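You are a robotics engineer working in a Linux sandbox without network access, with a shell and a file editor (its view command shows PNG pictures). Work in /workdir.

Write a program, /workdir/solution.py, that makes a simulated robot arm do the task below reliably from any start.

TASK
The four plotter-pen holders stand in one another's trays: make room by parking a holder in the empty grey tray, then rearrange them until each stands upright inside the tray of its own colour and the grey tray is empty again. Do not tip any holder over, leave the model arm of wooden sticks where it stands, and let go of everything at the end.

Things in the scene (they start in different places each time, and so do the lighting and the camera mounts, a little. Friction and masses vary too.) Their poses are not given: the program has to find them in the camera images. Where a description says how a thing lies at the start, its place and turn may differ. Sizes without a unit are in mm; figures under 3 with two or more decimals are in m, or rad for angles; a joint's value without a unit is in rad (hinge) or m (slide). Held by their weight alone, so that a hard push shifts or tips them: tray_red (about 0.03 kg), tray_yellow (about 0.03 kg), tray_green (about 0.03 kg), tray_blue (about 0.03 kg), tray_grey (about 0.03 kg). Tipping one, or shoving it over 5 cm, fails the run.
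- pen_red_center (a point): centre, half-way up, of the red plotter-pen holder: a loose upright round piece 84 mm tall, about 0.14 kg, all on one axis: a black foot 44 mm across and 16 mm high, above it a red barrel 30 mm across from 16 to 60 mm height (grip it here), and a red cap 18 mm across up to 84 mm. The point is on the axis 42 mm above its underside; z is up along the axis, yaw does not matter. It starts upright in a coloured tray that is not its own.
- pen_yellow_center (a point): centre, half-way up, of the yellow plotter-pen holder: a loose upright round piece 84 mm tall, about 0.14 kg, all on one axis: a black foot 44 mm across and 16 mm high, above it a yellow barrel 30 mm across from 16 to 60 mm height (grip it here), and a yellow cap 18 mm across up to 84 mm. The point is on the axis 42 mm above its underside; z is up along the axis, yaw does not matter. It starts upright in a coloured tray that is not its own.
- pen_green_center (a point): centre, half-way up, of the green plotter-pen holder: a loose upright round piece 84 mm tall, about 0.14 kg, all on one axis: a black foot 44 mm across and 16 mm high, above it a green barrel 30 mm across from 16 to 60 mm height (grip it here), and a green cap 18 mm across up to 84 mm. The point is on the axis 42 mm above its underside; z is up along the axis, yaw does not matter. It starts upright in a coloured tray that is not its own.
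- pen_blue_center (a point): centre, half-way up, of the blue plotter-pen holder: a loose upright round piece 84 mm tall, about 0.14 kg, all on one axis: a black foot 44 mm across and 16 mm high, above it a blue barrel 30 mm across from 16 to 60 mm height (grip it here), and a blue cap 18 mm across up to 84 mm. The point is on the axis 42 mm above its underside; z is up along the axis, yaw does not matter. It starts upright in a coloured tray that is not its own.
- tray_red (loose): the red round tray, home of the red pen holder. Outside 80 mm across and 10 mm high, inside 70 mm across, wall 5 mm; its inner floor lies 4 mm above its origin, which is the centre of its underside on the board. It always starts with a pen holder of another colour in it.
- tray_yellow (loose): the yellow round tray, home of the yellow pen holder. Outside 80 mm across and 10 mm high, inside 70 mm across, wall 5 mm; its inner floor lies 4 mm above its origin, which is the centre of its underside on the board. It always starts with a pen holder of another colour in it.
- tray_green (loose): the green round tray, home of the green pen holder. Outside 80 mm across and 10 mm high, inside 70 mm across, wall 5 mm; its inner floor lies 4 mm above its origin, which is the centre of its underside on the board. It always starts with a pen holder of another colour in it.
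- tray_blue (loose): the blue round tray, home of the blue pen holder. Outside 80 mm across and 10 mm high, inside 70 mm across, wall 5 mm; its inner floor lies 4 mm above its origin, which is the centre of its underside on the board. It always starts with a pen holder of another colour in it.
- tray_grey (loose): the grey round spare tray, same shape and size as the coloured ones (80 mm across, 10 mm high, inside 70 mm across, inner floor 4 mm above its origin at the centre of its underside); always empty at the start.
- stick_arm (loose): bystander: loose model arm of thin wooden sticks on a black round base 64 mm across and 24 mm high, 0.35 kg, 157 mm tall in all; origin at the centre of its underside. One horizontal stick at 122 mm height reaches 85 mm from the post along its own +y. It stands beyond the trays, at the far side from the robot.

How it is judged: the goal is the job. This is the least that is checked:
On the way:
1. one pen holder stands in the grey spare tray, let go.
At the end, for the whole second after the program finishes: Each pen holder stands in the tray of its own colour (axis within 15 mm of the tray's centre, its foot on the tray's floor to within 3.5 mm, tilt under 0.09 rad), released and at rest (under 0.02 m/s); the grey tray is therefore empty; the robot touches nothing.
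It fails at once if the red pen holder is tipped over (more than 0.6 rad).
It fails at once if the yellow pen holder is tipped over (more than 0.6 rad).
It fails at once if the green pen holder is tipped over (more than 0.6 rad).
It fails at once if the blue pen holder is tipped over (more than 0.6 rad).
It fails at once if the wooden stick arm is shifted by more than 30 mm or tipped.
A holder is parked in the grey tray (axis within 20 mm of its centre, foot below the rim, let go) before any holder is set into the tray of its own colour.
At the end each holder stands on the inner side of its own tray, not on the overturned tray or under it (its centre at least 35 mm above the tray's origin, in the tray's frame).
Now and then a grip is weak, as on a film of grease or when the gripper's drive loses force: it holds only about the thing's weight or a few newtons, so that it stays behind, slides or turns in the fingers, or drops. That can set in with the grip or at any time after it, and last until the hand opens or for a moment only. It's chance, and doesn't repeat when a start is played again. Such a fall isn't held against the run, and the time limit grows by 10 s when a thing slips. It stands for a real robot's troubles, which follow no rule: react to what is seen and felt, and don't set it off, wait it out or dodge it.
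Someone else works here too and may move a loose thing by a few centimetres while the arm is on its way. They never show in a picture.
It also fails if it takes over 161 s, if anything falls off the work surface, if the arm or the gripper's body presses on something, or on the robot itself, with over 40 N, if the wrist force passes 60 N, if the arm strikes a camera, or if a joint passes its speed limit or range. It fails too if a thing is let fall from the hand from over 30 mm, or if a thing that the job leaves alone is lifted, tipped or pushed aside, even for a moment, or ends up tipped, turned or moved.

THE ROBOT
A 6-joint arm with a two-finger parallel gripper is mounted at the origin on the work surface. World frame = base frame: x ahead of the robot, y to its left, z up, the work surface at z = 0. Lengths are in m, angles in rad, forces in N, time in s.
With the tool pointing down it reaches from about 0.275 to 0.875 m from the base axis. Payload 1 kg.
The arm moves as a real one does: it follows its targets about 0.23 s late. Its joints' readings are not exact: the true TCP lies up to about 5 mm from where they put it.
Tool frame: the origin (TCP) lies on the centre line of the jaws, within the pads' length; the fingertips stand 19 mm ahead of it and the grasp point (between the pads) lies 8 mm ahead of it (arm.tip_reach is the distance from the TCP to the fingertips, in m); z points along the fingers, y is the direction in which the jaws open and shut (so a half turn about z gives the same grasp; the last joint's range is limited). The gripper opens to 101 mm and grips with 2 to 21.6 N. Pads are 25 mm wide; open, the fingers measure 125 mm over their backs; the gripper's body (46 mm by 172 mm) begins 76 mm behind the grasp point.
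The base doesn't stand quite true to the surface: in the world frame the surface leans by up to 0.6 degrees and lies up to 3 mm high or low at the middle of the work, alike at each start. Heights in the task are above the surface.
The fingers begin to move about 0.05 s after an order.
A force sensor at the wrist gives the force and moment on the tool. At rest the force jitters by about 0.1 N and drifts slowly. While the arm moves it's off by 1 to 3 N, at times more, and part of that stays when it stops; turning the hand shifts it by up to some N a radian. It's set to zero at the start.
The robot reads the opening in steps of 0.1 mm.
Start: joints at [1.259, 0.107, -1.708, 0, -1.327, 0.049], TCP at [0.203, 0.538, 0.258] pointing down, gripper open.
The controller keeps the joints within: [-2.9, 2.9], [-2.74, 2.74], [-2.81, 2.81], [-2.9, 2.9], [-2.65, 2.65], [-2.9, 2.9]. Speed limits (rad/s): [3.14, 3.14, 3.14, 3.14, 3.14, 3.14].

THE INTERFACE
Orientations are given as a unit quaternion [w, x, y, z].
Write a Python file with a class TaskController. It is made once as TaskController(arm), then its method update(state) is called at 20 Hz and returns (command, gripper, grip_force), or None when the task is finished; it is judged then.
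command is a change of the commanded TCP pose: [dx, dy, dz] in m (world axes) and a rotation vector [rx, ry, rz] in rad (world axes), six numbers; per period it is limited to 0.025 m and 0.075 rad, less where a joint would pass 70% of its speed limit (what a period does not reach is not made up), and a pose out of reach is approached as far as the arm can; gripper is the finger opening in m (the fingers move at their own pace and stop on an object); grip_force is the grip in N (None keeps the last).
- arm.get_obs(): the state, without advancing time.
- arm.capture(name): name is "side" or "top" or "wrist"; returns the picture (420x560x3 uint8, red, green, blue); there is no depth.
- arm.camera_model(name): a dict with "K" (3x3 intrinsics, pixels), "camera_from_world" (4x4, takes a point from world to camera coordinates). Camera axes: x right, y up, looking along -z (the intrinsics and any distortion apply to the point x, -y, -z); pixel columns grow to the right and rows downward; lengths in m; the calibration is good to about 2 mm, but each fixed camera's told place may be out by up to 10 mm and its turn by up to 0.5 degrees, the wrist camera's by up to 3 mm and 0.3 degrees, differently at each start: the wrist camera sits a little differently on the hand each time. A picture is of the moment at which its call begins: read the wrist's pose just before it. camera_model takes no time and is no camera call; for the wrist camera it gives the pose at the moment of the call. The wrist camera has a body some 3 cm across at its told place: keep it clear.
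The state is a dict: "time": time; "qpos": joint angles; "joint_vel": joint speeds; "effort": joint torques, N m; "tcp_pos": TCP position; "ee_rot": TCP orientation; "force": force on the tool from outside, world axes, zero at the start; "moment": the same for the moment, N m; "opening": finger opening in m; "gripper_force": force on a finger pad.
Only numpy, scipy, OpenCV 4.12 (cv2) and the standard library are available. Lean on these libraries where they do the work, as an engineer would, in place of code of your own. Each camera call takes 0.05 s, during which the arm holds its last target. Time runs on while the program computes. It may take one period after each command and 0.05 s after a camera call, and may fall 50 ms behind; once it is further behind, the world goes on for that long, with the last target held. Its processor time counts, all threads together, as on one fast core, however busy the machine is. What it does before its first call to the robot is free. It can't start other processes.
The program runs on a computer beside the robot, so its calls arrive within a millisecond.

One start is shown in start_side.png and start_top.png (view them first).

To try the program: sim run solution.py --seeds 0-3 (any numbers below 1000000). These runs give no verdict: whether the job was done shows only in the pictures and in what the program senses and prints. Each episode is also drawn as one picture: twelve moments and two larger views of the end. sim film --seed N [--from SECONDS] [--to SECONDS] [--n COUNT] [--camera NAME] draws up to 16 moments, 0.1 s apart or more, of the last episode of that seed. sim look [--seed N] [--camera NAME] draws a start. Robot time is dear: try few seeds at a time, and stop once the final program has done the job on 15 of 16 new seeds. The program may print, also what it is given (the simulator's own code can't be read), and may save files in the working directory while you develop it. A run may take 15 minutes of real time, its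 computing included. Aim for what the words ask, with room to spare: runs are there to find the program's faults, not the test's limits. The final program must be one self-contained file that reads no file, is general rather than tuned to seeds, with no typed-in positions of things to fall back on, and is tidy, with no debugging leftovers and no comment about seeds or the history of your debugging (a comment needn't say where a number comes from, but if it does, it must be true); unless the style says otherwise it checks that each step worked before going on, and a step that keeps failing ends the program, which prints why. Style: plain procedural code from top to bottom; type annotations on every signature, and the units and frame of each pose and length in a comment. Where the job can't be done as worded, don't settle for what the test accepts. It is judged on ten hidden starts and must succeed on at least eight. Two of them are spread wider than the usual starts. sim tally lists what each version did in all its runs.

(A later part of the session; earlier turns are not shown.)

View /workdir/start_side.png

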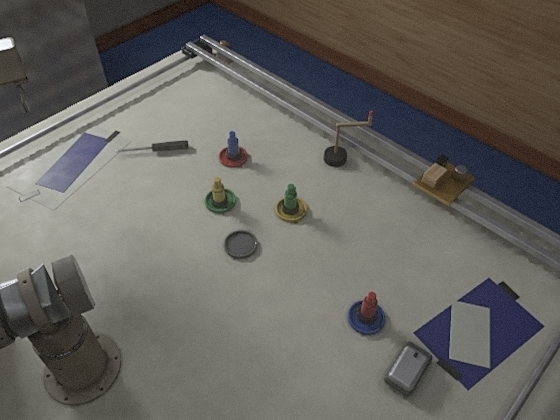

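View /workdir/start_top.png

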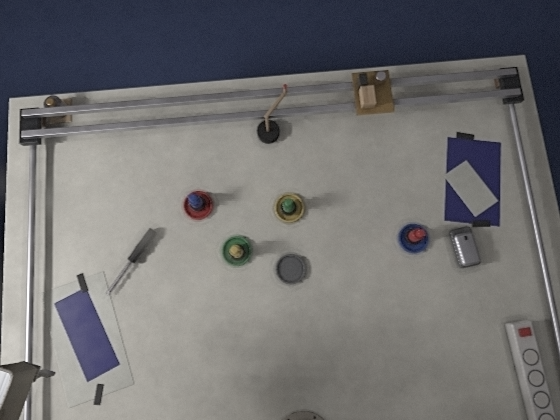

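```bash
cd /workdir; cat > solution.py <<'E'
"""Sort four plotter-pen holders into the trays of their own colour, by way of the grey tray.

The top camera gives a first map; the wrist camera refines it and keeps it up to date.
Holders are carried low, on a route around everything else, so that one that slips lands
upright on the board and can be picked up again.

Units are m, rad, N and s. Positions are in the world (robot base) frame unless a comment
says otherwise. The position of a thing is the centre of its underside.
"""
from dataclasses import dataclass, field
from typing import Any, Generator, Optional

import cv2
import numpy as np
from scipy.ndimage import distance_transform_edt, gaussian_filter1d
from scipy.optimize import linear_sum_assignment
from scipy.sparse import csr_matrix
from scipy.sparse.csgraph import dijkstra
from scipy.spatial.transform import Rotation

Command = tuple[np.ndarray, float, float]  # pose change (m, rad; world axes), opening (m), grip (N)
Steps = Generator[Command, None, Any]  # a piece of the job: yields one command per period
Part = tuple[float, float, float, str]  # upright cylinder: radius, bottom, top (m, own frame), tint

COLOURS = ("red", "yellow", "green", "blue")
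HUES = {"red": -3.0, "yellow": 54.0, "green": 127.0, "blue": 226.0, "wood": 28.0}  # degrees

# The things (m).
TRAY_RADIUS = 0.040
TRAY_FLOOR = 0.004  # above the board
FOOT_RADIUS = 0.022
BARREL_WIDTH = 0.030
STAND_RADIUS = 0.032  # base of the stick arm
STICK_HEIGHT = 0.122  # above the board
STICK_LENGTH = 0.085

# The hand (m; half sizes along tool x and y).
BODY_HALF = (0.023, 0.086)
FINGERS_HALF = (0.0125, 0.052)  # when opened to OPEN
OPEN = 0.080
SHUT = 0.024  # narrower than the barrel, wider than the cap: a lost holder is felt, not pinched
GRIP_FORCE = 15.0  # N

# TCP heights (m, world z).
SURVEY_Z = 0.250
TRAVEL_Z = 0.190  # fingertips above the stick arm
HOVER_Z = 0.130  # fingertips above the holders
GRASP_Z = 0.062  # pads on the upper half of the barrel
CARRY_Z = 0.085  # foot above the trays' rims
LOWEST_Z = 0.048  # fingertips still above the foot

# Motion.
PERIOD = 0.05  # s
TRAVEL_SPEED = 0.35  # m/s
VERTICAL_SPEED = 0.16  # m/s
CARRY_SPEED = 0.12  # m/s
TOUCH_SPEED = 0.022  # m/s
TURN_SPEED = 1.1  # rad/s
REACH = (0.29, 0.85)  # m from the base axis
TOUCH_FORCE = 4.0  # N, a holder meets the floor
BUMP_FORCE = 15.0  # N, the hand meets something it should not

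# Judgement.
SEEN = 0.40  # outline match (0 to 1) that counts as a sighting
SEEN_WELL = 0.60
SEARCH = 0.060  # m, how far from its last known place a thing is looked for
MOVED = 0.008  # m, a change of place that calls for a new plan
SLID = 0.004  # m, a slide in the fingers that calls for a new grip
CENTRED = 0.009  # m, holder axis to tray centre
TRIES = 5

# The map on which routes are planned (m, world x and y).
CELL = 0.01
MAP_X = np.arange(0.10, 0.90, CELL)
MAP_Y = np.arange(-0.62, 0.62, CELL)
MAP_XY = np.stack(np.meshgrid(MAP_X, MAP_Y, indexing="ij"), axis=-1)


class Failure(Exception):
    """A step keeps failing: the program ends and prints why."""


@dataclass
class View:
    """One picture and the camera that took it."""

    projection: np.ndarray  # 3x4, world point (m) to homogeneous pixel
    eye: np.ndarray  # camera position (m, world)
    tcp: np.ndarray  # TCP position at that moment (m, world)
    rgb: np.ndarray  # white-balanced, the board at about 0.5
    blur: float  # pixels
    edges: dict[str, np.ndarray] = field(default_factory=dict)  # by tint, filled on demand


@dataclass
class Thing:
    """A holder, a tray or the base of the stick arm, as last seen."""

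    name: str
    parts: list[Part]
    pos: np.ndarray  # m, world
    lean: np.ndarray = field(default_factory=lambda: np.zeros(2))  # world x, y per unit of height


@dataclass
class Scene:
    """What is known about the board."""

    holders: dict[str, Thing]
    trays: dict[str, Thing]
    stand: Thing
    stick: np.ndarray  # from the post to the end of the stick (m, world x and y)
    clutter: np.ndarray  # for each map cell, the distance to other things on the board (m)


@dataclass
class Robot:
    """The arm and what it was last told."""

    arm: Any
    pos: np.ndarray  # commanded TCP position (m, world)
    rot: Rotation  # commanded TCP orientation (world)
    opening: float = OPEN  # m


@dataclass
class Grip:
    """A holder in the hand."""

    holder: Thing
    offset: np.ndarray  # from the TCP to the holder when it was gripped (m, world axes)
    yaw: float  # of the hand (rad, world)
    slide: float = 0.0  # how far the holder has sunk in the fingers since (m)


# ---------------------------------------------------------------- seeing


def take_view(arm: Any, camera: str) -> View:
    """Take a picture and balance its colours on the grey board, which fills most of it."""
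    model = arm.camera_model(camera)
    tcp = np.array(arm.get_obs()["tcp_pos"])
    picture = arm.capture(camera)
    camera_from_world = np.array(model["camera_from_world"])
    projection = np.array(model["K"]) @ np.diag([1.0, -1.0, -1.0]) @ camera_from_world[:3]
    sample = picture[::6, ::6].reshape(-1, 3).astype(np.float32)
    board = sample[np.ptp(sample, axis=1) < 0.2 * sample.max(axis=1)]
    gain = np.diag(0.5 / np.median(board, axis=0))
    rgb = cv2.transform(picture.astype(np.float32), gain)
    blur = 1.5 if camera == "wrist" else 0.8
    return View(projection, np.linalg.inv(camera_from_world)[:3, 3], tcp, rgb, blur)


def project(view: View, points: np.ndarray) -> np.ndarray:
    """Pixels (column, row) of points (m, world)."""
    image = points @ view.projection[:, :3].T + view.projection[:, 3]
    return image[..., :2] / image[..., 2:]


def sample(image: np.ndarray, pixels: np.ndarray) -> np.ndarray:
    """Values of an image at a 2-D array of pixels; zero outside it."""
    return cv2.remap(image, pixels.astype(np.float32), None, cv2.INTER_LINEAR)


def tint_image(view: View, tint: str) -> np.ndarray:
    """How strongly each pixel shows a hue, or how dark it is, whatever the lighting."""
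    red, green, blue = cv2.split(view.rgb)
    value = cv2.max(cv2.max(red, green), blue) + 0.05
    if tint == "dark":
        return -0.5 * cv2.log(value)
    phase = np.radians(HUES[tint] - np.array([[0.0, 120.0, 240.0]]))
    along = cv2.transform(view.rgb, np.cos(phase))
    across = cv2.transform(view.rgb, np.sin(phase))
    return np.maximum(along - 1.2 * np.abs(across), 0.0) / value


def edge_image(view: View, tint: str) -> np.ndarray:
    """The gradient of a tint, scaled so that every clear edge has a length of nearly one."""
    if tint not in view.edges:
        smooth = cv2.GaussianBlur(tint_image(view, tint), (0, 0), view.blur)
        dx, dy = cv2.Sobel(smooth, -1, 1, 0, scale=0.125), cv2.Sobel(smooth, -1, 0, 1, scale=0.125)
        length = cv2.sqrt(dx * dx + dy * dy + (0.025 / view.blur) ** 2)
        view.edges[tint] = cv2.merge([dx / length, dy / length])
    return view.edges[tint]


def cylinder_outline(part: Part, eye: np.ndarray) -> tuple[np.ndarray, np.ndarray, np.ndarray]:
    """Points, tangents and outward directions of a part's outline; eye and all in its own frame (m)."""
    radius, bottom, top, _ = part
    distance, bearing = np.hypot(eye[0], eye[1]), np.arctan2(eye[1], eye[0])
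    angles = np.linspace(0.0, 2 * np.pi, int(radius / 0.001), endpoint=False)
    heights = np.where(distance * np.cos(angles - bearing) > radius, bottom, top)
    tangents = np.column_stack([-np.sin(angles), np.cos(angles), np.zeros_like(angles)])
    count = int((top - bottom) * distance / (eye[2] - top) / 0.005)
    if distance > radius and count > 0:
        flanks = bearing + np.array([-1.0, 1.0]) * np.arccos(radius / distance)
        angles = np.r_[angles, np.repeat(flanks, count)]
        heights = np.r_[heights, np.tile(np.linspace(bottom, top, count + 2)[1:-1], 2)]
        tangents = np.vstack([tangents, np.tile([0.0, 0.0, 1.0], (2 * count, 1))])
    outward = np.column_stack([np.cos(angles), np.sin(angles), np.zeros_like(angles)])
    return radius * outward + np.outer(heights, [0.0, 0.0, 1.0]), tangents, outward


def in_line_with(part: Part, eye: np.ndarray, points: np.ndarray) -> np.ndarray:
    """Which points the eye sees in line with a part; all in the part's frame (m)."""
    radius, bottom, top, _ = part
    share = (np.linspace(bottom, top, 8)[:, None] - eye[2]) / (points[:, 2] - eye[2])
    crossings = eye[:2] + share[..., None] * (points[:, :2] - eye[:2])
    return np.linalg.norm(crossings, axis=-1).min(axis=0) < radius


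def match(view: View, thing: Thing, shifts: np.ndarray) -> np.ndarray:
    """How well (up to 1) the thing's outline lies on edges when moved by each shift (m, world)."""
    shear = np.eye(3)
    shear[:2, 2] = thing.lean
    eye = np.linalg.solve(shear, view.eye - thing.pos)
    moves = (shifts @ view.projection[:, :3].T).astype(np.float32)
    total, count = np.zeros(len(shifts)), 0
    for part in thing.parts:
        points, tangents, outward = cylinder_outline(part, eye)
        shown = np.ones(len(points), bool)
        for other in thing.parts:
            if other is not part and other[3] != "dark":
                shown &= ~in_line_with(other, eye, points)
        if not shown.any():
            continue
        points = points[shown] @ shear.T + thing.pos
        pixels = project(view, points)
        along = project(view, points + 0.001 * tangents[shown] @ shear.T) - pixels
        out = project(view, points + 0.001 * outward[shown]) - pixels
        inward = along[:, ::-1] * [1.0, -1.0] / np.linalg.norm(along, axis=1, keepdims=True)
        inward *= -np.sign(np.sum(inward * out, axis=1, keepdims=True))
        image = (points @ view.projection[:, :3].T + view.projection[:, 3]).astype(np.float32)
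        image = image + moves[:, None]
        edges = sample(edge_image(view, part[3]), image[..., :2] / image[..., 2:])
        total += edges.reshape(len(shifts), -1) @ inward.ravel().astype(np.float32)
        count += len(points)
    return total / count


def level_shifts(half_x: float, half_y: float, step: float) -> np.ndarray:
    """A horizontal grid of shifts around zero (m, world axes)."""
    nx, ny = round(half_x / step), round(half_y / step)
    return step * np.mgrid[-nx:nx + 1, -ny:ny + 1, 0:1].reshape(3, -1).T


def locate(view: View, thing: Thing, shifts: np.ndarray) -> tuple[Thing, float]:
    """The thing at the best of these shifts (m, world axes), refined, and its match there."""
    score = 0.0
    for grid in (shifts, level_shifts(0.003, 0.003, 0.0005)):
        scores = match(view, thing, grid)
        thing = Thing(thing.name, thing.parts, thing.pos + grid[scores.argmax()], thing.lean)
        score = float(scores.max())
    return thing, score


def holder_parts(colour: str) -> list[Part]:
    """Foot, barrel and cap."""
    return [(FOOT_RADIUS, 0.0, 0.016, "dark"), (BARREL_WIDTH / 2, 0.016, 0.060, colour),
            (0.009, 0.060, 0.084, colour)]


def find_anywhere(view: View, name: str, part: Part, taken: list[Thing]) -> Thing:
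    """Search the whole work area for a round thing that is none of those found before."""
    thing = Thing(name, [part], np.array([0.55, 0.0, 0.0]))
    shifts = level_shifts(0.35, 0.54, 0.005)
    for other in taken:
        shifts = shifts[np.linalg.norm(thing.pos + shifts - other.pos, axis=1) > 0.065]
    thing, score = locate(view, thing, shifts)
    if score < SEEN:
        raise Failure(f"the top camera does not show the {name}")
    return thing


def find_stick(view: View, stand: Thing) -> np.ndarray:
    """The horizontal stick as a vector from the post (m, world x and y): a thin line of wood."""
    angles = np.radians(np.arange(0.0, 360.0, 3.0))
    ahead = np.column_stack([np.cos(angles), np.sin(angles), np.zeros_like(angles)])
    aside = 0.012 * np.cross(ahead, [0.0, 0.0, 1.0])[:, None]
    lengths = np.linspace(0.02, STICK_LENGTH, 20)[:, None]
    line = stand.pos + [0.0, 0.0, STICK_HEIGHT] + lengths * ahead[:, None]
    wood = cv2.GaussianBlur(tint_image(view, "wood"), (0, 0), 1.0)
    on, left, right = (sample(wood, project(view, line + side * aside)) for side in (0, 1, -1))
    return STICK_LENGTH * ahead[np.median(on - np.maximum(left, right), axis=1).argmax(), :2]


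def find_clutter(view: View, known: list[Thing]) -> np.ndarray:
    """Distance (m) from each map cell to the nearest strong edge that no known thing explains."""
    contrast = cv2.morphologyEx(cv2.GaussianBlur(tint_image(view, "dark"), (0, 0), 0.8),
                                cv2.MORPH_GRADIENT, np.ones((5, 5), np.uint8))
    cells = np.dstack([MAP_XY, np.full(MAP_XY.shape[:2], 0.01)])
    busy = sample(contrast, project(view, cells)) > 0.22
    for thing in known:
        busy &= np.linalg.norm(MAP_XY - thing.pos[:2], axis=-1) > 0.065
    return distance_transform_edt(~busy, sampling=CELL)


def map_scene(view: View) -> Scene:
    """Find everything in the first picture from the top camera."""
    trays: dict[str, Thing] = {}
    for colour in COLOURS:
        part = (TRAY_RADIUS, 0.0, 0.010, colour)
        trays[colour] = find_anywhere(view, f"{colour} tray", part, list(trays.values()))
    taken = list(trays.values())
    stand = find_anywhere(view, "stick arm", (STAND_RADIUS, 0.0, 0.024, "dark"), taken)
    trays["grey"] = find_anywhere(view, "grey tray", (TRAY_RADIUS, 0.0, 0.010, "dark"), taken + [stand])

    shifts = level_shifts(0.015, 0.015, 0.003)
    fits = [[locate(view, Thing(f"{colour} holder", holder_parts(colour), tray.pos + [0, 0, TRAY_FLOOR]),
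                    shifts) for tray in taken] for colour in COLOURS]
    scores = np.array([[score for _, score in row] for row in fits])
    rows, columns = linear_sum_assignment(scores - np.eye(len(COLOURS)), maximize=True)
    holders = {COLOURS[row]: fits[row][column][0] for row, column in zip(rows, columns)}
    clutter = find_clutter(view, [*trays.values(), stand])
    return Scene(holders, trays, stand, find_stick(view, stand), clutter)


def all_things(scene: Scene) -> list[Thing]:
    """Everything whose place is tracked."""
    return [*scene.holders.values(), *scene.trays.values(), scene.stand]


def update_scene(view: View, scene: Scene, skip: Optional[Thing] = None) -> dict[str, float]:
    """Update the things that a wrist picture shows, and return how well each was seen, by name."""
    scores = {}
    size = np.array(view.rgb.shape[1::-1])
    for thing in all_things(scene):
        pixel = project(view, thing.pos)
        if thing is skip or (pixel < -40).any() or (pixel > size + 40).any():
            continue
        found, score = locate(view, thing, level_shifts(MOVED, MOVED, 0.002))
        if score < SEEN_WELL:
            far, far_score = locate(view, thing, level_shifts(SEARCH, SEARCH, 0.003))
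            if far_score > score + 0.15:
                found, score = far, far_score
        if score >= SEEN:
            thing.pos, scores[thing.name] = found.pos, score
    return scores


def inspect_holder(view: View, holder: Thing, reach: float) -> bool:
    """Update a holder within reach (m) of its last place, and its lean, as it may rest on a rim."""
    shifts = level_shifts(reach, reach, 0.003)
    best, best_score = locate(view, Thing(holder.name, holder.parts, holder.pos), shifts)
    if best_score < 0.75:
        best_score += 0.05
        for slope in (0.14, 0.28):
            for angle in np.arange(12) * np.pi / 6:
                lean = slope * np.array([np.cos(angle), np.sin(angle)])
                found, score = locate(view, Thing(holder.name, holder.parts, holder.pos, lean), shifts)
                if score > best_score:
                    best, best_score = found, score
    if best_score < SEEN:
        return False
    holder.pos, holder.lean = best.pos, best.lean
    return True


def measure_slide(view: View, grip: Grip) -> float:
    """How far the holder has sunk in the fingers since it was gripped (m)."""
    slides = np.arange(-0.010, 0.030, 0.001)
    held = Thing(grip.holder.name, grip.holder.parts, view.tcp + grip.offset, grip.holder.lean)
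    return float(slides[match(view, held, np.outer(slides, [0.0, 0.0, -1.0])).argmax()])


# ---------------------------------------------------------------- planning


def gap(a: np.ndarray, b: np.ndarray) -> float:
    """Horizontal distance between two points (m, world)."""
    return float(np.linalg.norm(a[:2] - b[:2]))


def box_clearance(tcp: np.ndarray, yaw: float, half: tuple[float, float], points: np.ndarray) -> np.ndarray:
    """Distance (m) from a rectangle of the hand at each tcp to the nearest point (m, world x and y)."""
    axes = np.array([[np.cos(yaw), -np.sin(yaw)], [np.sin(yaw), np.cos(yaw)]])
    outside = np.maximum(np.abs((points - tcp[..., None, :]) @ axes) - half, 0.0)
    return np.linalg.norm(outside, axis=-1).min(axis=-1)


def stick_points(scene: Scene) -> np.ndarray:
    """Points along the stick arm's horizontal stick (m, world x and y)."""
    return scene.stand.pos[:2] + np.linspace(0.0, 1.0, 4)[:, None] * scene.stick


def shortfall(clearance: np.ndarray, wanted: float) -> np.ndarray:
    """A penalty that is 0 at the wanted clearance (m) or more and 1 at no clearance."""
    return (np.maximum(wanted - clearance, 0.0) / wanted) ** 2


def choose_yaw(scene: Scene, holder: Thing, tray: Thing) -> float:
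    """A yaw (rad, world) that leaves the hand room at both ends and rights a leaning holder."""
    ends = np.array([holder.pos[:2], tray.pos[:2]])
    others = np.array([other.pos[:2] for other in scene.holders.values() if other is not holder])
    yaws = np.radians(np.arange(-90.0, 91.0, 15.0))
    costs = [shortfall(box_clearance(ends, yaw, BODY_HALF, stick_points(scene)), 0.05).sum()
             + shortfall(box_clearance(ends, yaw, FINGERS_HALF, others) - FOOT_RADIUS, 0.025).sum()
             + abs(holder.lean @ [np.cos(yaw), np.sin(yaw)]) + 0.02 * abs(yaw) for yaw in yaws]
    return float(yaws[np.argmin(costs)])


def route_costs(scene: Scene, grip: Grip, tray: Thing) -> np.ndarray:
    """The cost of carrying the holder through each map cell on its way to the tray."""
    radius = np.linalg.norm(MAP_XY, axis=-1)
    costs = 1.0 + 100 * shortfall(np.minimum(radius - REACH[0], REACH[1] - radius), 0.02)
    costs += 30 * shortfall(scene.clutter - FOOT_RADIUS, 0.04)
    costs += 100 * shortfall(box_clearance(MAP_XY, grip.yaw, BODY_HALF, stick_points(scene)), 0.04)
    for thing in all_things(scene):
        if thing is grip.holder or thing is tray:
            continue
        clearance = np.linalg.norm(MAP_XY - thing.pos[:2], axis=-1) - thing.parts[0][0] - FOOT_RADIUS
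        if thing.parts[0][0] == TRAY_RADIUS:
            costs += 3 * shortfall(np.maximum(clearance, 0.0), 0.015)
        else:
            costs += 100 * shortfall(clearance, 0.05)
    return costs


def plan_route(scene: Scene, grip: Grip, start: np.ndarray, tray: Thing) -> np.ndarray:
    """The holder's way from start to the tray, one point per period (m, world x and y)."""
    costs = route_costs(scene, grip, tray)
    index = np.arange(costs.size).reshape(costs.shape)
    inner = index[2:-2, 2:-2].ravel()
    hops = np.array([(0, 1), (1, 0), (1, 1), (1, -1), (1, 2), (2, 1), (1, -2), (2, -1)])
    tails = np.tile(inner, len(hops))
    heads = tails + np.repeat(hops @ [costs.shape[1], 1], len(inner))
    weights = (costs.flat[tails] + costs.flat[heads]) * np.repeat(np.linalg.norm(hops, axis=1), len(inner))
    graph = csr_matrix((weights, (tails, heads)), shape=(costs.size, costs.size))
    cells = MAP_XY.reshape(-1, 2)
    node, last = (np.linalg.norm(cells - end[:2], axis=1).argmin() for end in (start, tray.pos))
    _, onward = dijkstra(graph, directed=False, indices=last, return_predecessors=True)
    corners = [start[:2]]
    while onward[node] >= 0 and onward[node] != last:
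        node = onward[node]
        corners.append(cells[node])
    corners = np.array(corners + [tray.pos[:2]])
    run = np.r_[0.0, np.cumsum(np.linalg.norm(np.diff(corners, axis=0), axis=1))]
    marks = np.arange(-4, run[-1] / (CARRY_SPEED * PERIOD) + 5) * CARRY_SPEED * PERIOD
    route = np.column_stack([np.interp(marks, run, corners[:, axis]) for axis in (0, 1)])
    return gaussian_filter1d(route, 1.5, axis=0, mode="nearest")[2:]


def resting_place(scene: Scene, pos: np.ndarray) -> np.ndarray:
    """The place nearest to pos at which a holder stands clear of every rim (m, world x and y)."""
    places = (pos + level_shifts(0.08, 0.08, 0.004))[:, :2]
    free = np.ones(len(places), bool)
    for tray in scene.trays.values():
        distance = np.linalg.norm(places - tray.pos[:2], axis=1)
        free &= (distance < 0.005) | (distance > TRAY_RADIUS + FOOT_RADIUS + 0.008)
    places = places[free]
    return places[np.linalg.norm(places - pos[:2], axis=1).argmin()]


def stands_in(holder: Thing, tray: Thing) -> bool:
    """Whether the holder stands upright near the middle of the tray."""
    return gap(holder.pos, tray.pos) < CENTRED and not holder.lean.any()


def next_move(scene: Scene, parked: bool) -> Optional[tuple[Thing, Thing]]:
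    """The holder to move next and the tray it goes to, or None when all are home."""
    astray = [colour for colour in COLOURS if not stands_in(scene.holders[colour], scene.trays[colour])]
    if not astray:
        return None
    homeward = [(scene.holders[colour], scene.trays[colour]) for colour in astray] if parked else []
    parking = [(scene.holders[colour], scene.trays["grey"]) for colour in astray]
    parking.sort(key=lambda move: gap(move[0].pos, move[1].pos))
    for holder, tray in homeward + parking:
        if all(other is holder or gap(other.pos, tray.pos) > TRAY_RADIUS + FOOT_RADIUS
               for other in scene.holders.values()):
            return holder, tray
    raise Failure("no tray is free for any holder")


# ---------------------------------------------------------------- moving


def sensed(robot: Robot, key: str) -> np.ndarray:
    """One entry of the robot's present state."""
    return np.array(robot.arm.get_obs()[key])


def pointing_down(yaw: float) -> Rotation:
    """The tool pointing down, its x axis at this yaw (rad, world)."""
    return Rotation.from_euler("xz", [np.pi, yaw])


def step(robot: Robot, pos: np.ndarray, rot: Optional[Rotation] = None) -> Steps:
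    """Command a nearby TCP pose (m, world) for one period."""
    rot = robot.rot if rot is None else rot
    shift = pos - robot.pos
    shift *= 0.024 / max(np.linalg.norm(shift), 0.024)
    turn = (rot * robot.rot.inv()).as_rotvec()
    robot.pos, robot.rot = robot.pos + shift, rot
    yield np.r_[shift, turn], robot.opening, GRIP_FORCE


def wait(robot: Robot, seconds: float) -> Steps:
    """Hold the commanded pose."""
    for _ in range(round(seconds / PERIOD)):
        yield from step(robot, robot.pos)


def halt(robot: Robot) -> Steps:
    """Take back the part of the command that the arm has not followed yet."""
    yield from step(robot, sensed(robot, "tcp_pos"))


def glide(robot: Robot, goal: np.ndarray, speed: float, rot: Optional[Rotation] = None) -> Steps:
    """Lead the commanded pose straight to the goal (m, world; m/s), without waiting for the arm."""
    start, start_rot = robot.pos, robot.rot
    turn = np.zeros(3) if rot is None else (rot * start_rot.inv()).as_rotvec()
    duration = max(np.linalg.norm(goal - start) / speed, np.linalg.norm(turn) / TURN_SPEED)
    for share in np.linspace(0.0, 1.0, int(duration / PERIOD) + 2)[1:]:
        yield from step(robot, start + share * (goal - start), Rotation.from_rotvec(share * turn) * start_rot)


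def settle(robot: Robot, tolerance: float = 0.0015) -> Steps:
    """Wait until the TCP is within tolerance (m) of its goal, correcting it if it rests elsewhere."""
    goal, goal_rot = robot.pos, robot.rot
    for _ in range(TRIES):
        trail = []
        while len(trail) < 6 or (np.linalg.norm(trail[-1] - trail[-4]) > 0.0004 and len(trail) < 40):
            trail.append(sensed(robot, "tcp_pos"))
            if np.linalg.norm(trail[-1] - goal) < tolerance:
                return
            yield from wait(robot, PERIOD)
        if np.linalg.norm(sensed(robot, "force")) > BUMP_FORCE:
            break
        robot.pos = sensed(robot, "tcp_pos")
        robot.rot = Rotation.from_quat(sensed(robot, "ee_rot"), scalar_first=True)
        yield from glide(robot, goal, VERTICAL_SPEED, goal_rot)
    raise Failure(f"the arm does not reach {np.round(goal, 3)}")


def rise(robot: Robot, height: float) -> Steps:
    """Go straight up to at least this height (m, world z)."""
    if robot.pos[2] < height:
        yield from glide(robot, np.r_[robot.pos[:2], height], VERTICAL_SPEED)


def travel(robot: Robot, place: np.ndarray, height: float, yaw: float) -> Steps:
    """Take the empty hand over everything to a place (m, world x and y), height (m) and yaw (rad)."""
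    if gap(robot.pos, place) > 0.03:
        yield from rise(robot, TRAVEL_Z)
        yield from glide(robot, np.r_[place[:2], max(height, TRAVEL_Z)], TRAVEL_SPEED, pointing_down(yaw))
    yield from glide(robot, np.r_[place[:2], height], VERTICAL_SPEED, pointing_down(yaw))


def move_fingers(robot: Robot, opening: float) -> Steps:
    """Order an opening (m) and wait until the fingers stand still."""
    robot.opening = opening
    yield from wait(robot, 0.15)
    for _ in range(30):
        before = sensed(robot, "opening")
        yield from wait(robot, PERIOD)
        if abs(sensed(robot, "opening") - before) < 0.0003:
            return


# ---------------------------------------------------------------- the job


def report(robot: Robot, message: str) -> None:
    """Print a line of progress."""
    print(f"{float(sensed(robot, 'time')):6.1f} s  {message}")


def survey(robot: Robot, scene: Scene) -> Steps:
    """Look at every holder and tray with the wrist camera."""
    pending = [*scene.holders.values(), *scene.trays.values()]
    while pending:
        nearest = min(pending, key=lambda thing: gap(thing.pos, robot.pos))
        group = [thing.pos[:2] for thing in pending if gap(thing.pos, nearest.pos) < 0.3]
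        for place in (np.mean(group, axis=0), nearest.pos[:2]):
            yield from travel(robot, place, SURVEY_Z, 0.0)
            yield from settle(robot, 0.004)
            scores = update_scene(take_view(robot.arm, "wrist"), scene)
            pending = [thing for thing in pending if scores.get(thing.name, 0.0) < SEEN_WELL]
            if all(thing is not nearest for thing in pending):
                break
        else:
            if nearest.name.endswith("holder"):
                yield from hover_over(robot, scene, nearest, 0.0)
            elif nearest.name not in scores:
                raise Failure(f"the {nearest.name} is not to be seen")
            pending = [thing for thing in pending if thing is not nearest]


def barrel_point(holder: Thing) -> np.ndarray:
    """Where the holder's axis passes between the pads (m, world x and y)."""
    return holder.pos[:2] + 0.050 * holder.lean


def hover_over(robot: Robot, scene: Scene, holder: Thing, yaw: float) -> Steps:
    """Bring the open hand above a holder, following it if it is not where it was."""
    for _ in range(TRIES):
        yield from travel(robot, barrel_point(holder), HOVER_Z, yaw)
        yield from settle(robot, 0.003)
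        view = take_view(robot.arm, "wrist")
        scores = update_scene(view, scene)
        if not inspect_holder(view, holder, 0.018 if holder.name in scores else SEARCH):
            yield from travel(robot, robot.pos, SURVEY_Z, yaw)
            yield from settle(robot, 0.004)
            if not inspect_holder(take_view(robot.arm, "wrist"), holder, 2 * SEARCH):
                raise Failure(f"the {holder.name} is not to be seen standing")
        elif gap(barrel_point(holder), robot.pos) < 2 * MOVED:
            return
    raise Failure(f"the {holder.name} does not stay in one place")


def reach_down(robot: Robot, holder: Thing) -> Steps:
    """Lower the open fingers around the barrel; False if the holder moves or something is in the way."""
    place = barrel_point(holder)
    yield from glide(robot, np.r_[place, HOVER_Z], VERTICAL_SPEED)
    rest_force = sensed(robot, "force")
    heights = np.r_[np.linspace(HOVER_Z, GRASP_Z, 14)[1:], [GRASP_Z] * 3]
    for tick, height in enumerate(heights):
        yield from step(robot, np.r_[place, height])
        moved = False
        if tick % 3 == 0:
            found, score = locate(take_view(robot.arm, "wrist"), holder, level_shifts(0.045, 0.045, 0.003))
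            moved = score < 0.75 * SEEN or gap(found.pos, holder.pos) > MOVED
        if moved or np.linalg.norm(sensed(robot, "force") - rest_force) > BUMP_FORCE:
            yield from halt(robot)
            return False
    yield from settle(robot)
    return True


def holds_barrel(robot: Robot) -> bool:
    """Whether the fingers stand as far apart as the barrel is wide."""
    return bool(abs(sensed(robot, "opening") - BARREL_WIDTH) < 0.003)


def close_on(robot: Robot, holder: Thing, yaw: float) -> Steps:
    """Close the fingers; return the Grip, or None unless the barrel is felt and seen between them."""
    yield from move_fingers(robot, SHUT)
    view = take_view(robot.arm, "wrist")
    if not (holds_barrel(robot) and inspect_holder(view, holder, 0.015)):
        return None
    if gap(barrel_point(holder), view.tcp) > 0.010:
        return None
    return Grip(holder, holder.pos - view.tcp, yaw)


def carry(robot: Robot, scene: Scene, grip: Grip, tray: Thing) -> Steps:
    """Lift the holder and take it over the tray, watching it and the scene; False if it slips."""
    yield from glide(robot, np.r_[robot.pos[:2], CARRY_Z], VERTICAL_SPEED / 2)
    yield from settle(robot, 0.005)
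    route, planned_for, rests = [], None, 0
    for tick in range(800):
        if not holds_barrel(robot):
            return False
        if tick % 4 == 0:
            view = take_view(robot.arm, "wrist")
            grip.holder.pos[:2] = (view.tcp + grip.offset)[:2]
            grip.slide = measure_slide(view, grip)
            if abs(grip.slide) > SLID or not holds_barrel(robot):
                return False
            scores = update_scene(view, scene, skip=grip.holder)
            places = np.array([thing.pos for thing in all_things(scene) if thing is not grip.holder])
            if planned_for is None or np.linalg.norm(places - planned_for, axis=1).max() > 2 * MOVED:
                route, planned_for = list(plan_route(scene, grip, robot.pos + grip.offset, tray)), places
            elif not route:
                rests += 1
                if tray.name in scores and gap(grip.holder.pos, tray.pos) < 0.003:
                    return True
                if rests > 3 * TRIES:
                    break
        place = route.pop(0) if route else tray.pos[:2]
        yield from step(robot, np.r_[place - grip.offset[:2], CARRY_Z])
    yield from set_aside(robot, scene, grip)
    raise Failure(f"the {grip.holder.name} cannot be brought over the {tray.name}")


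def set_down(robot: Robot) -> Steps:
    """Lower the holder until it is felt to stand, or can only be standing, and open the hand."""
    rest_force = sensed(robot, "force")[2]
    while holds_barrel(robot) and sensed(robot, "tcp_pos")[2] > LOWEST_Z + 0.001:
        if sensed(robot, "force")[2] - rest_force > TOUCH_FORCE:
            break
        height = max(robot.pos[2] - TOUCH_SPEED * PERIOD, LOWEST_Z - 0.002)
        yield from step(robot, np.r_[robot.pos[:2], height])
    yield from step(robot, np.r_[robot.pos[:2], sensed(robot, "tcp_pos")[2]])
    yield from move_fingers(robot, OPEN)


def set_aside(robot: Robot, scene: Scene, grip: Grip) -> Steps:
    """Stop, and give up a bad grip: at once if the holder is gone, else at the nearest level place."""
    if holds_barrel(robot):
        yield from halt(robot)
        place = resting_place(scene, robot.pos + grip.offset) - grip.offset[:2]
        while holds_barrel(robot) and gap(robot.pos, place) > 0.001:
            share = min(1.0, 0.5 * CARRY_SPEED * PERIOD / gap(robot.pos, place))
            yield from step(robot, robot.pos + share * np.r_[place - robot.pos[:2], 0.0])
    if holds_barrel(robot):
        yield from wait(robot, 0.3)
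        yield from set_down(robot)
    else:
        robot.opening = OPEN
        yield from halt(robot)
        yield from move_fingers(robot, OPEN)
    grip.holder.pos[:2] = (sensed(robot, "tcp_pos") + grip.offset)[:2]


def try_transfer(robot: Robot, scene: Scene, holder: Thing, tray: Thing) -> Steps:
    """One try at standing a holder in a tray; returns what went wrong, or None."""
    yaw = choose_yaw(scene, holder, tray)
    yield from hover_over(robot, scene, holder, yaw)
    if stands_in(holder, tray):
        return None
    better_yaw = choose_yaw(scene, holder, tray)
    if abs(better_yaw - yaw) > 0.3:
        yaw = better_yaw
        yield from hover_over(robot, scene, holder, yaw)

    trouble = None
    if not (yield from reach_down(robot, holder)):
        trouble = "it moved, or something was in the way"
    elif (grip := (yield from close_on(robot, holder, yaw))) is None:
        trouble = "the barrel was not between the pads"
        yield from move_fingers(robot, OPEN)
    elif not (yield from carry(robot, scene, grip, tray)):
        trouble = "it slipped"
        yield from set_aside(robot, scene, grip)
    else:
        yield from set_down(robot)

    yield from rise(robot, HOVER_Z)
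    yield from hover_over(robot, scene, holder, yaw)
    return None if stands_in(holder, tray) else trouble or "it does not stand upright in the middle"


def transfer(robot: Robot, scene: Scene, holder: Thing, tray: Thing) -> Steps:
    """Stand a holder in a tray, trying again when that goes wrong."""
    for _ in range(TRIES):
        trouble = yield from try_transfer(robot, scene, holder, tray)
        if trouble is None:
            report(robot, f"{holder.name} stands in the {tray.name}, "
                          f"{1000 * gap(holder.pos, tray.pos):.1f} mm off centre")
            return
        report(robot, f"{holder.name} to the {tray.name}: {trouble}")
    raise Failure(f"the {holder.name} could not be stood in the {tray.name}")


def sort_holders(robot: Robot) -> Steps:
    """The whole job: map, park, rearrange, and check the result."""
    scene = map_scene(take_view(robot.arm, "top"))
    yield from survey(robot, scene)
    parked = False
    for _ in range(3 * len(COLOURS)):
        if next_move(scene, parked) is None:
            yield from survey(robot, scene)
        move = next_move(scene, parked)
        if move is None:
            report(robot, "done: every holder is seen upright in its own tray")
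            return
        yield from transfer(robot, scene, *move)
        parked = True
    raise Failure("the holders do not stay in their trays")


def run(arm: Any) -> Steps:
    """Do the job, or say why it cannot be done."""
    state = arm.get_obs()
    robot = Robot(arm, np.array(state["tcp_pos"]), Rotation.from_quat(state["ee_rot"], scalar_first=True))
    try:
        yield from sort_holders(robot)
    except Failure as failure:
        report(robot, f"giving up: {failure}")


class TaskController:
    """Hands the job's commands to the robot, one per period."""

    def __init__(self, arm: Any) -> None:
        self.steps = run(arm)

    def update(self, state: dict[str, Any]) -> Optional[Command]:
        return next(self.steps, None)
E
cat > off.py <<'E'
import pickle,numpy as np,time,cv2,solution as S
np.set_printoptions(precision=4,suppress=True,linewidth=150)
class A:
    def __init__(s,l): s.l=l
    def camera_model(s,n): return s.l[2]
    def get_obs(s): return s.l[1]
    def capture(s,n): return s.l[3]
def view(l): return S.take_view(A(l),l[0])
if __name__=='__main__':
    cv2.setNumThreads(1)
    L=pickle.load(open('d/probe.pkl','rb'))
    t=time.time(); sc=S.map_scene(view(L[0])); print(time.time()-t, sc.stick)
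    for th in S.all_things(sc): print(th.name,th.pos)
    for l in L[3:]:
        if l[0]=='wrist':
            t=time.time(); s=S.update_scene(view(l),sc); print('t',time.time()-t)
            for th in S.all_things(sc):
                if th.name in s: print('  ',th.name,th.pos,round(s[th.name],2))
    # top-view detection on the look pictures, with a borrowed camera model
    loc=S.locate; rec=[]
    def spy(v,th,sh):
        r=loc(v,th,sh); rec.append(r[1]); return r
    S.locate=spy; ims=[]
    for i in [1,2,3,4,5,6]+list(range(8,32)):
        im=cv2.imread(f'pics/look_{i}.png'); v=view(('top',L[0][1],L[0][2],im[...,::-1].copy())); rec.clear()
        sc=S.map_scene(v); print(i,np.round(rec[:6],2),np.sort(np.array(rec[6:]))[::-1][:6].round(2))
        for th in S.all_things(sc):
            p=S.project(v,th.pos).astype(int); cv2.putText(im,th.name[:3] if th.name.startswith('gre') and 0 else th.name.replace('green','G')[0],(p[0]+(14 if 'holder' in th.name else -24),p[1]),0,.45,(255,255,255) if 'holder' in th.name else (0,0,0),1)
        cv2.line(im,*[tuple(S.project(v,np.r_[q,.122]).astype(int)) for q in S.stick_points(sc)[[0,-1]]],(0,255,0))
        for q in S.MAP_XY[sc.clutter==0]: cv2.circle(im,tuple(S.project(v,np.r_[q,.01]).astype(int)),0,(255,0,255))
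        h,tr=S.next_move(sc,False); 
        for h in list(sc.holders.values())[:2]:
          t=time.time();r=S.plan_route(sc,S.Grip(h,np.zeros(3),S.choose_yaw(sc,h,tr)),h.pos,tr);t=time.time()-t
          cv2.polylines(im,[S.project(v,np.c_[r,0*r[:,0]]).astype(np.int32)],False,(0,255,255))
        ims.append(im[60:340,90:490])
    print(t)
    cv2.imwrite('m.png',np.vstack([np.hstack(ims[i:i+5]) for i in range(0,30,5)]))
E
python3 off.py
```

View /workdir/m.png

```text
0.25650501251220703 [0.0849 0.0044]
red holder [0.5425 0.0245 0.004 ]
yellow holder [ 0.5285 -0.0975  0.004 ]
green holder [0.3915 0.1785 0.004 ]
blue holder [ 0.3845 -0.2025  0.004 ]
red tray [ 0.3825 -0.208   0.    ]
yellow tray [0.3825 0.174  0.    ]
green tray [0.5445 0.0195 0.    ]
blue tray [ 0.5295 -0.095   0.    ]
grey tray [ 0.6605 -0.019   0.    ]
stick arm [0.7785 0.005  0.    ]
t 0.02705216407775879
   red holder [0.5545 0.009  0.004 ] 0.77
   yellow holder [ 0.5395 -0.1085  0.004 ] 0.67
   green holder [0.3985 0.1675 0.004 ] 0.69
   blue holder [ 0.3955 -0.2135  0.004 ] 0.63
   red tray [ 0.3935 -0.219   0.    ] 0.7
   yellow tray [0.3935 0.163  0.    ] 0.74
   green tray [0.5575 0.0045 0.    ] 0.86
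   blue tray [ 0.5415 -0.1115  0.    ] 0.87
t 0.022442102432250977
   red holder [0.554  0.0095 0.004 ] 0.73
   yellow holder [ 0.5395 -0.1125  0.004 ] 0.84
   green holder [0.4    0.1635 0.004 ] 0.54
   blue holder [ 0.3945 -0.218   0.004 ] 0.84
   red tray [ 0.3935 -0.2225  0.    ] 0.81
   yellow tray [0.396  0.1605 0.    ] 0.62
   green tray [0.5565 0.005  0.    ] 0.87
   blue tray [ 0.541  -0.1105  0.    ] 0.82
t 0.028260231018066406
   red holder [0.554 0.012 0.004] 0.75
   yellow holder [ 0.541 -0.111  0.004] 0.65
   green holder [0.3995 0.165  0.004 ] 0.8
   yellow tray [0.396 0.162 0.   ] 0.79
   green tray [0.557 0.006 0.   ] 0.87
   blue tray [ 0.541  -0.1095  0.    ] 0.8
t 0.027925968170166016
   red holder [0.554 0.008 0.004] 0.84
   yellow holder [ 0.54  -0.114  0.004] 0.86
   blue holder [ 0.393 -0.22   0.004] 0.84
   red tray [ 0.393  -0.2245  0.    ] 0.79
   yellow tray [0.3955 0.1595 0.    ] 0.53
   green tray [0.556  0.0045 0.    ] 0.73
   blue tray [ 0.54   -0.1115  0.    ] 0.94
t 0.02814483642578125
   red holder [0.554 0.008 0.004] 0.84
   yellow holder [ 0.54  -0.114  0.004] 0.86
   blue holder [ 0.393 -0.22   0.004] 0.84
   red tray [ 0.3925 -0.224   0.    ] 0.8
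   yellow tray [0.396  0.1595 0.    ] 0.53
   green tray [0.556  0.0045 0.    ] 0.73
   blue tray [ 0.54   -0.1115  0.    ] 0.94
1 [0.93 0.86 0.81 0.92 0.95 0.92] [0.77 0.73 0.7  0.7  0.49 0.46]
2 [0.92 0.84 0.82 0.79 0.96 0.89] [0.86 0.8  0.72 0.71 0.5  0.48]
3 [0.93 0.71 0.74 0.91 0.95 0.84] [0.85 0.84 0.69 0.67 0.45 0.44]
4 [0.93 0.84 0.65 0.81 0.95 0.91] [0.9  0.79 0.77 0.76 0.49 0.48]
5 [0.94 0.84 0.79 0.77 0.96 0.9 ] [0.79 0.79 0.79 0.75 0.48 0.46]
6 [0.87 0.8  0.68 0.83 0.91 0.86] [0.87 0.67 0.62 0.57 0.54 0.54]
8 [0.85 0.7  0.65 0.86 0.96 0.85] [0.83 0.7  0.67 0.51 0.51 0.42]
9 [0.91 0.7  0.69 0.92 0.93 0.89] [0.89 0.86 0.77 0.57 0.52 0.45]
10 [0.92 0.69 0.68 0.92 0.97 0.9 ] [0.89 0.82 0.74 0.73 0.45 0.44]
11 [0.86 0.78 0.73 0.78 0.93 0.86] [0.84 0.75 0.66 0.58 0.49 0.49]
12 [0.93 0.67 0.84 0.93 0.96 0.9 ] [0.84 0.73 0.72 0.66 0.47 0.45]
13 [0.85 0.82 0.58 0.71 0.89 0.89] [0.73 0.72 0.7  0.63 0.45 0.45]
14 [0.93 0.87 0.8  0.92 0.97 0.9 ] [0.82 0.79 0.72 0.67 0.47 0.46]
15 [0.86 0.8  0.75 0.86 0.95 0.88] [0.73 0.71 0.7  0.57 0.44 0.42]
16 [0.8  0.72 0.75 0.92 0.96 0.91] [0.79 0.79 0.75 0.72 0.48 0.43]
17 [0.73 0.78 0.77 0.72 0.96 0.9 ] [0.91 0.7  0.59 0.52 0.49 0.44]
18 [0.9  0.82 0.81 0.92 0.97 0.9 ] [0.79 0.78 0.75 0.64 0.49 0.48]
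19 [0.82 0.68 0.73 0.82 0.94 0.89] [0.84 0.71 0.5  0.48 0.45 0.44]
20 [0.93 0.82 0.68 0.93 0.95 0.91] [0.89 0.81 0.79 0.76 0.55 0.44]
21 [0.91 0.84 0.69 0.79 0.96 0.86] [0.85 0.82 0.8  0.77 0.52 0.49]
22 [0.82 0.86 0.64 0.77 0.96 0.9 ] [0.93 0.75 0.73 0.71 0.54 0.54]
23 [0.8  0.66 0.67 0.81 0.91 0.83] [0.81 0.76 0.72 0.48 0.43 0.42]
24 [0.9  0.8  0.7  0.86 0.95 0.9 ] [0.83 0.71 0.7  0.66 0.48 0.44]
25 [0.93 0.86 0.71 0.9  0.95 0.86] [0.83 0.7  0.64 0.62 0.54 0.54]
26 [0.93 0.68 0.63 0.91 0.96 0.9 ] [0.88 0.74 0.56 0.53 0.49 0.48]
27 [0.92 0.87 0.67 0.83 0.96 0.9 ] [0.93 0.8  0.77 0.71 0.53 0.53]
28 [0.9  0.86 0.68 0.92 0.93 0.9 ] [0.82 0.75 0.72 0.63 0.5  0.5 ]
29 [0.8  0.8  0.8  0.77 0.95 0.9 ] [0.81 0.75 0.74 0.67 0.46 0.46]
30 [0.92 0.74 0.8  0.92 0.97 0.91] [0.85 0.82 0.82 0.65 0.48 0.46]
31 [0.86 0.85 0.73 0.87 0.96 0.87] [0.79 0.79 0.79 0.78 0.46 0.44]
0.010035991668701172
```

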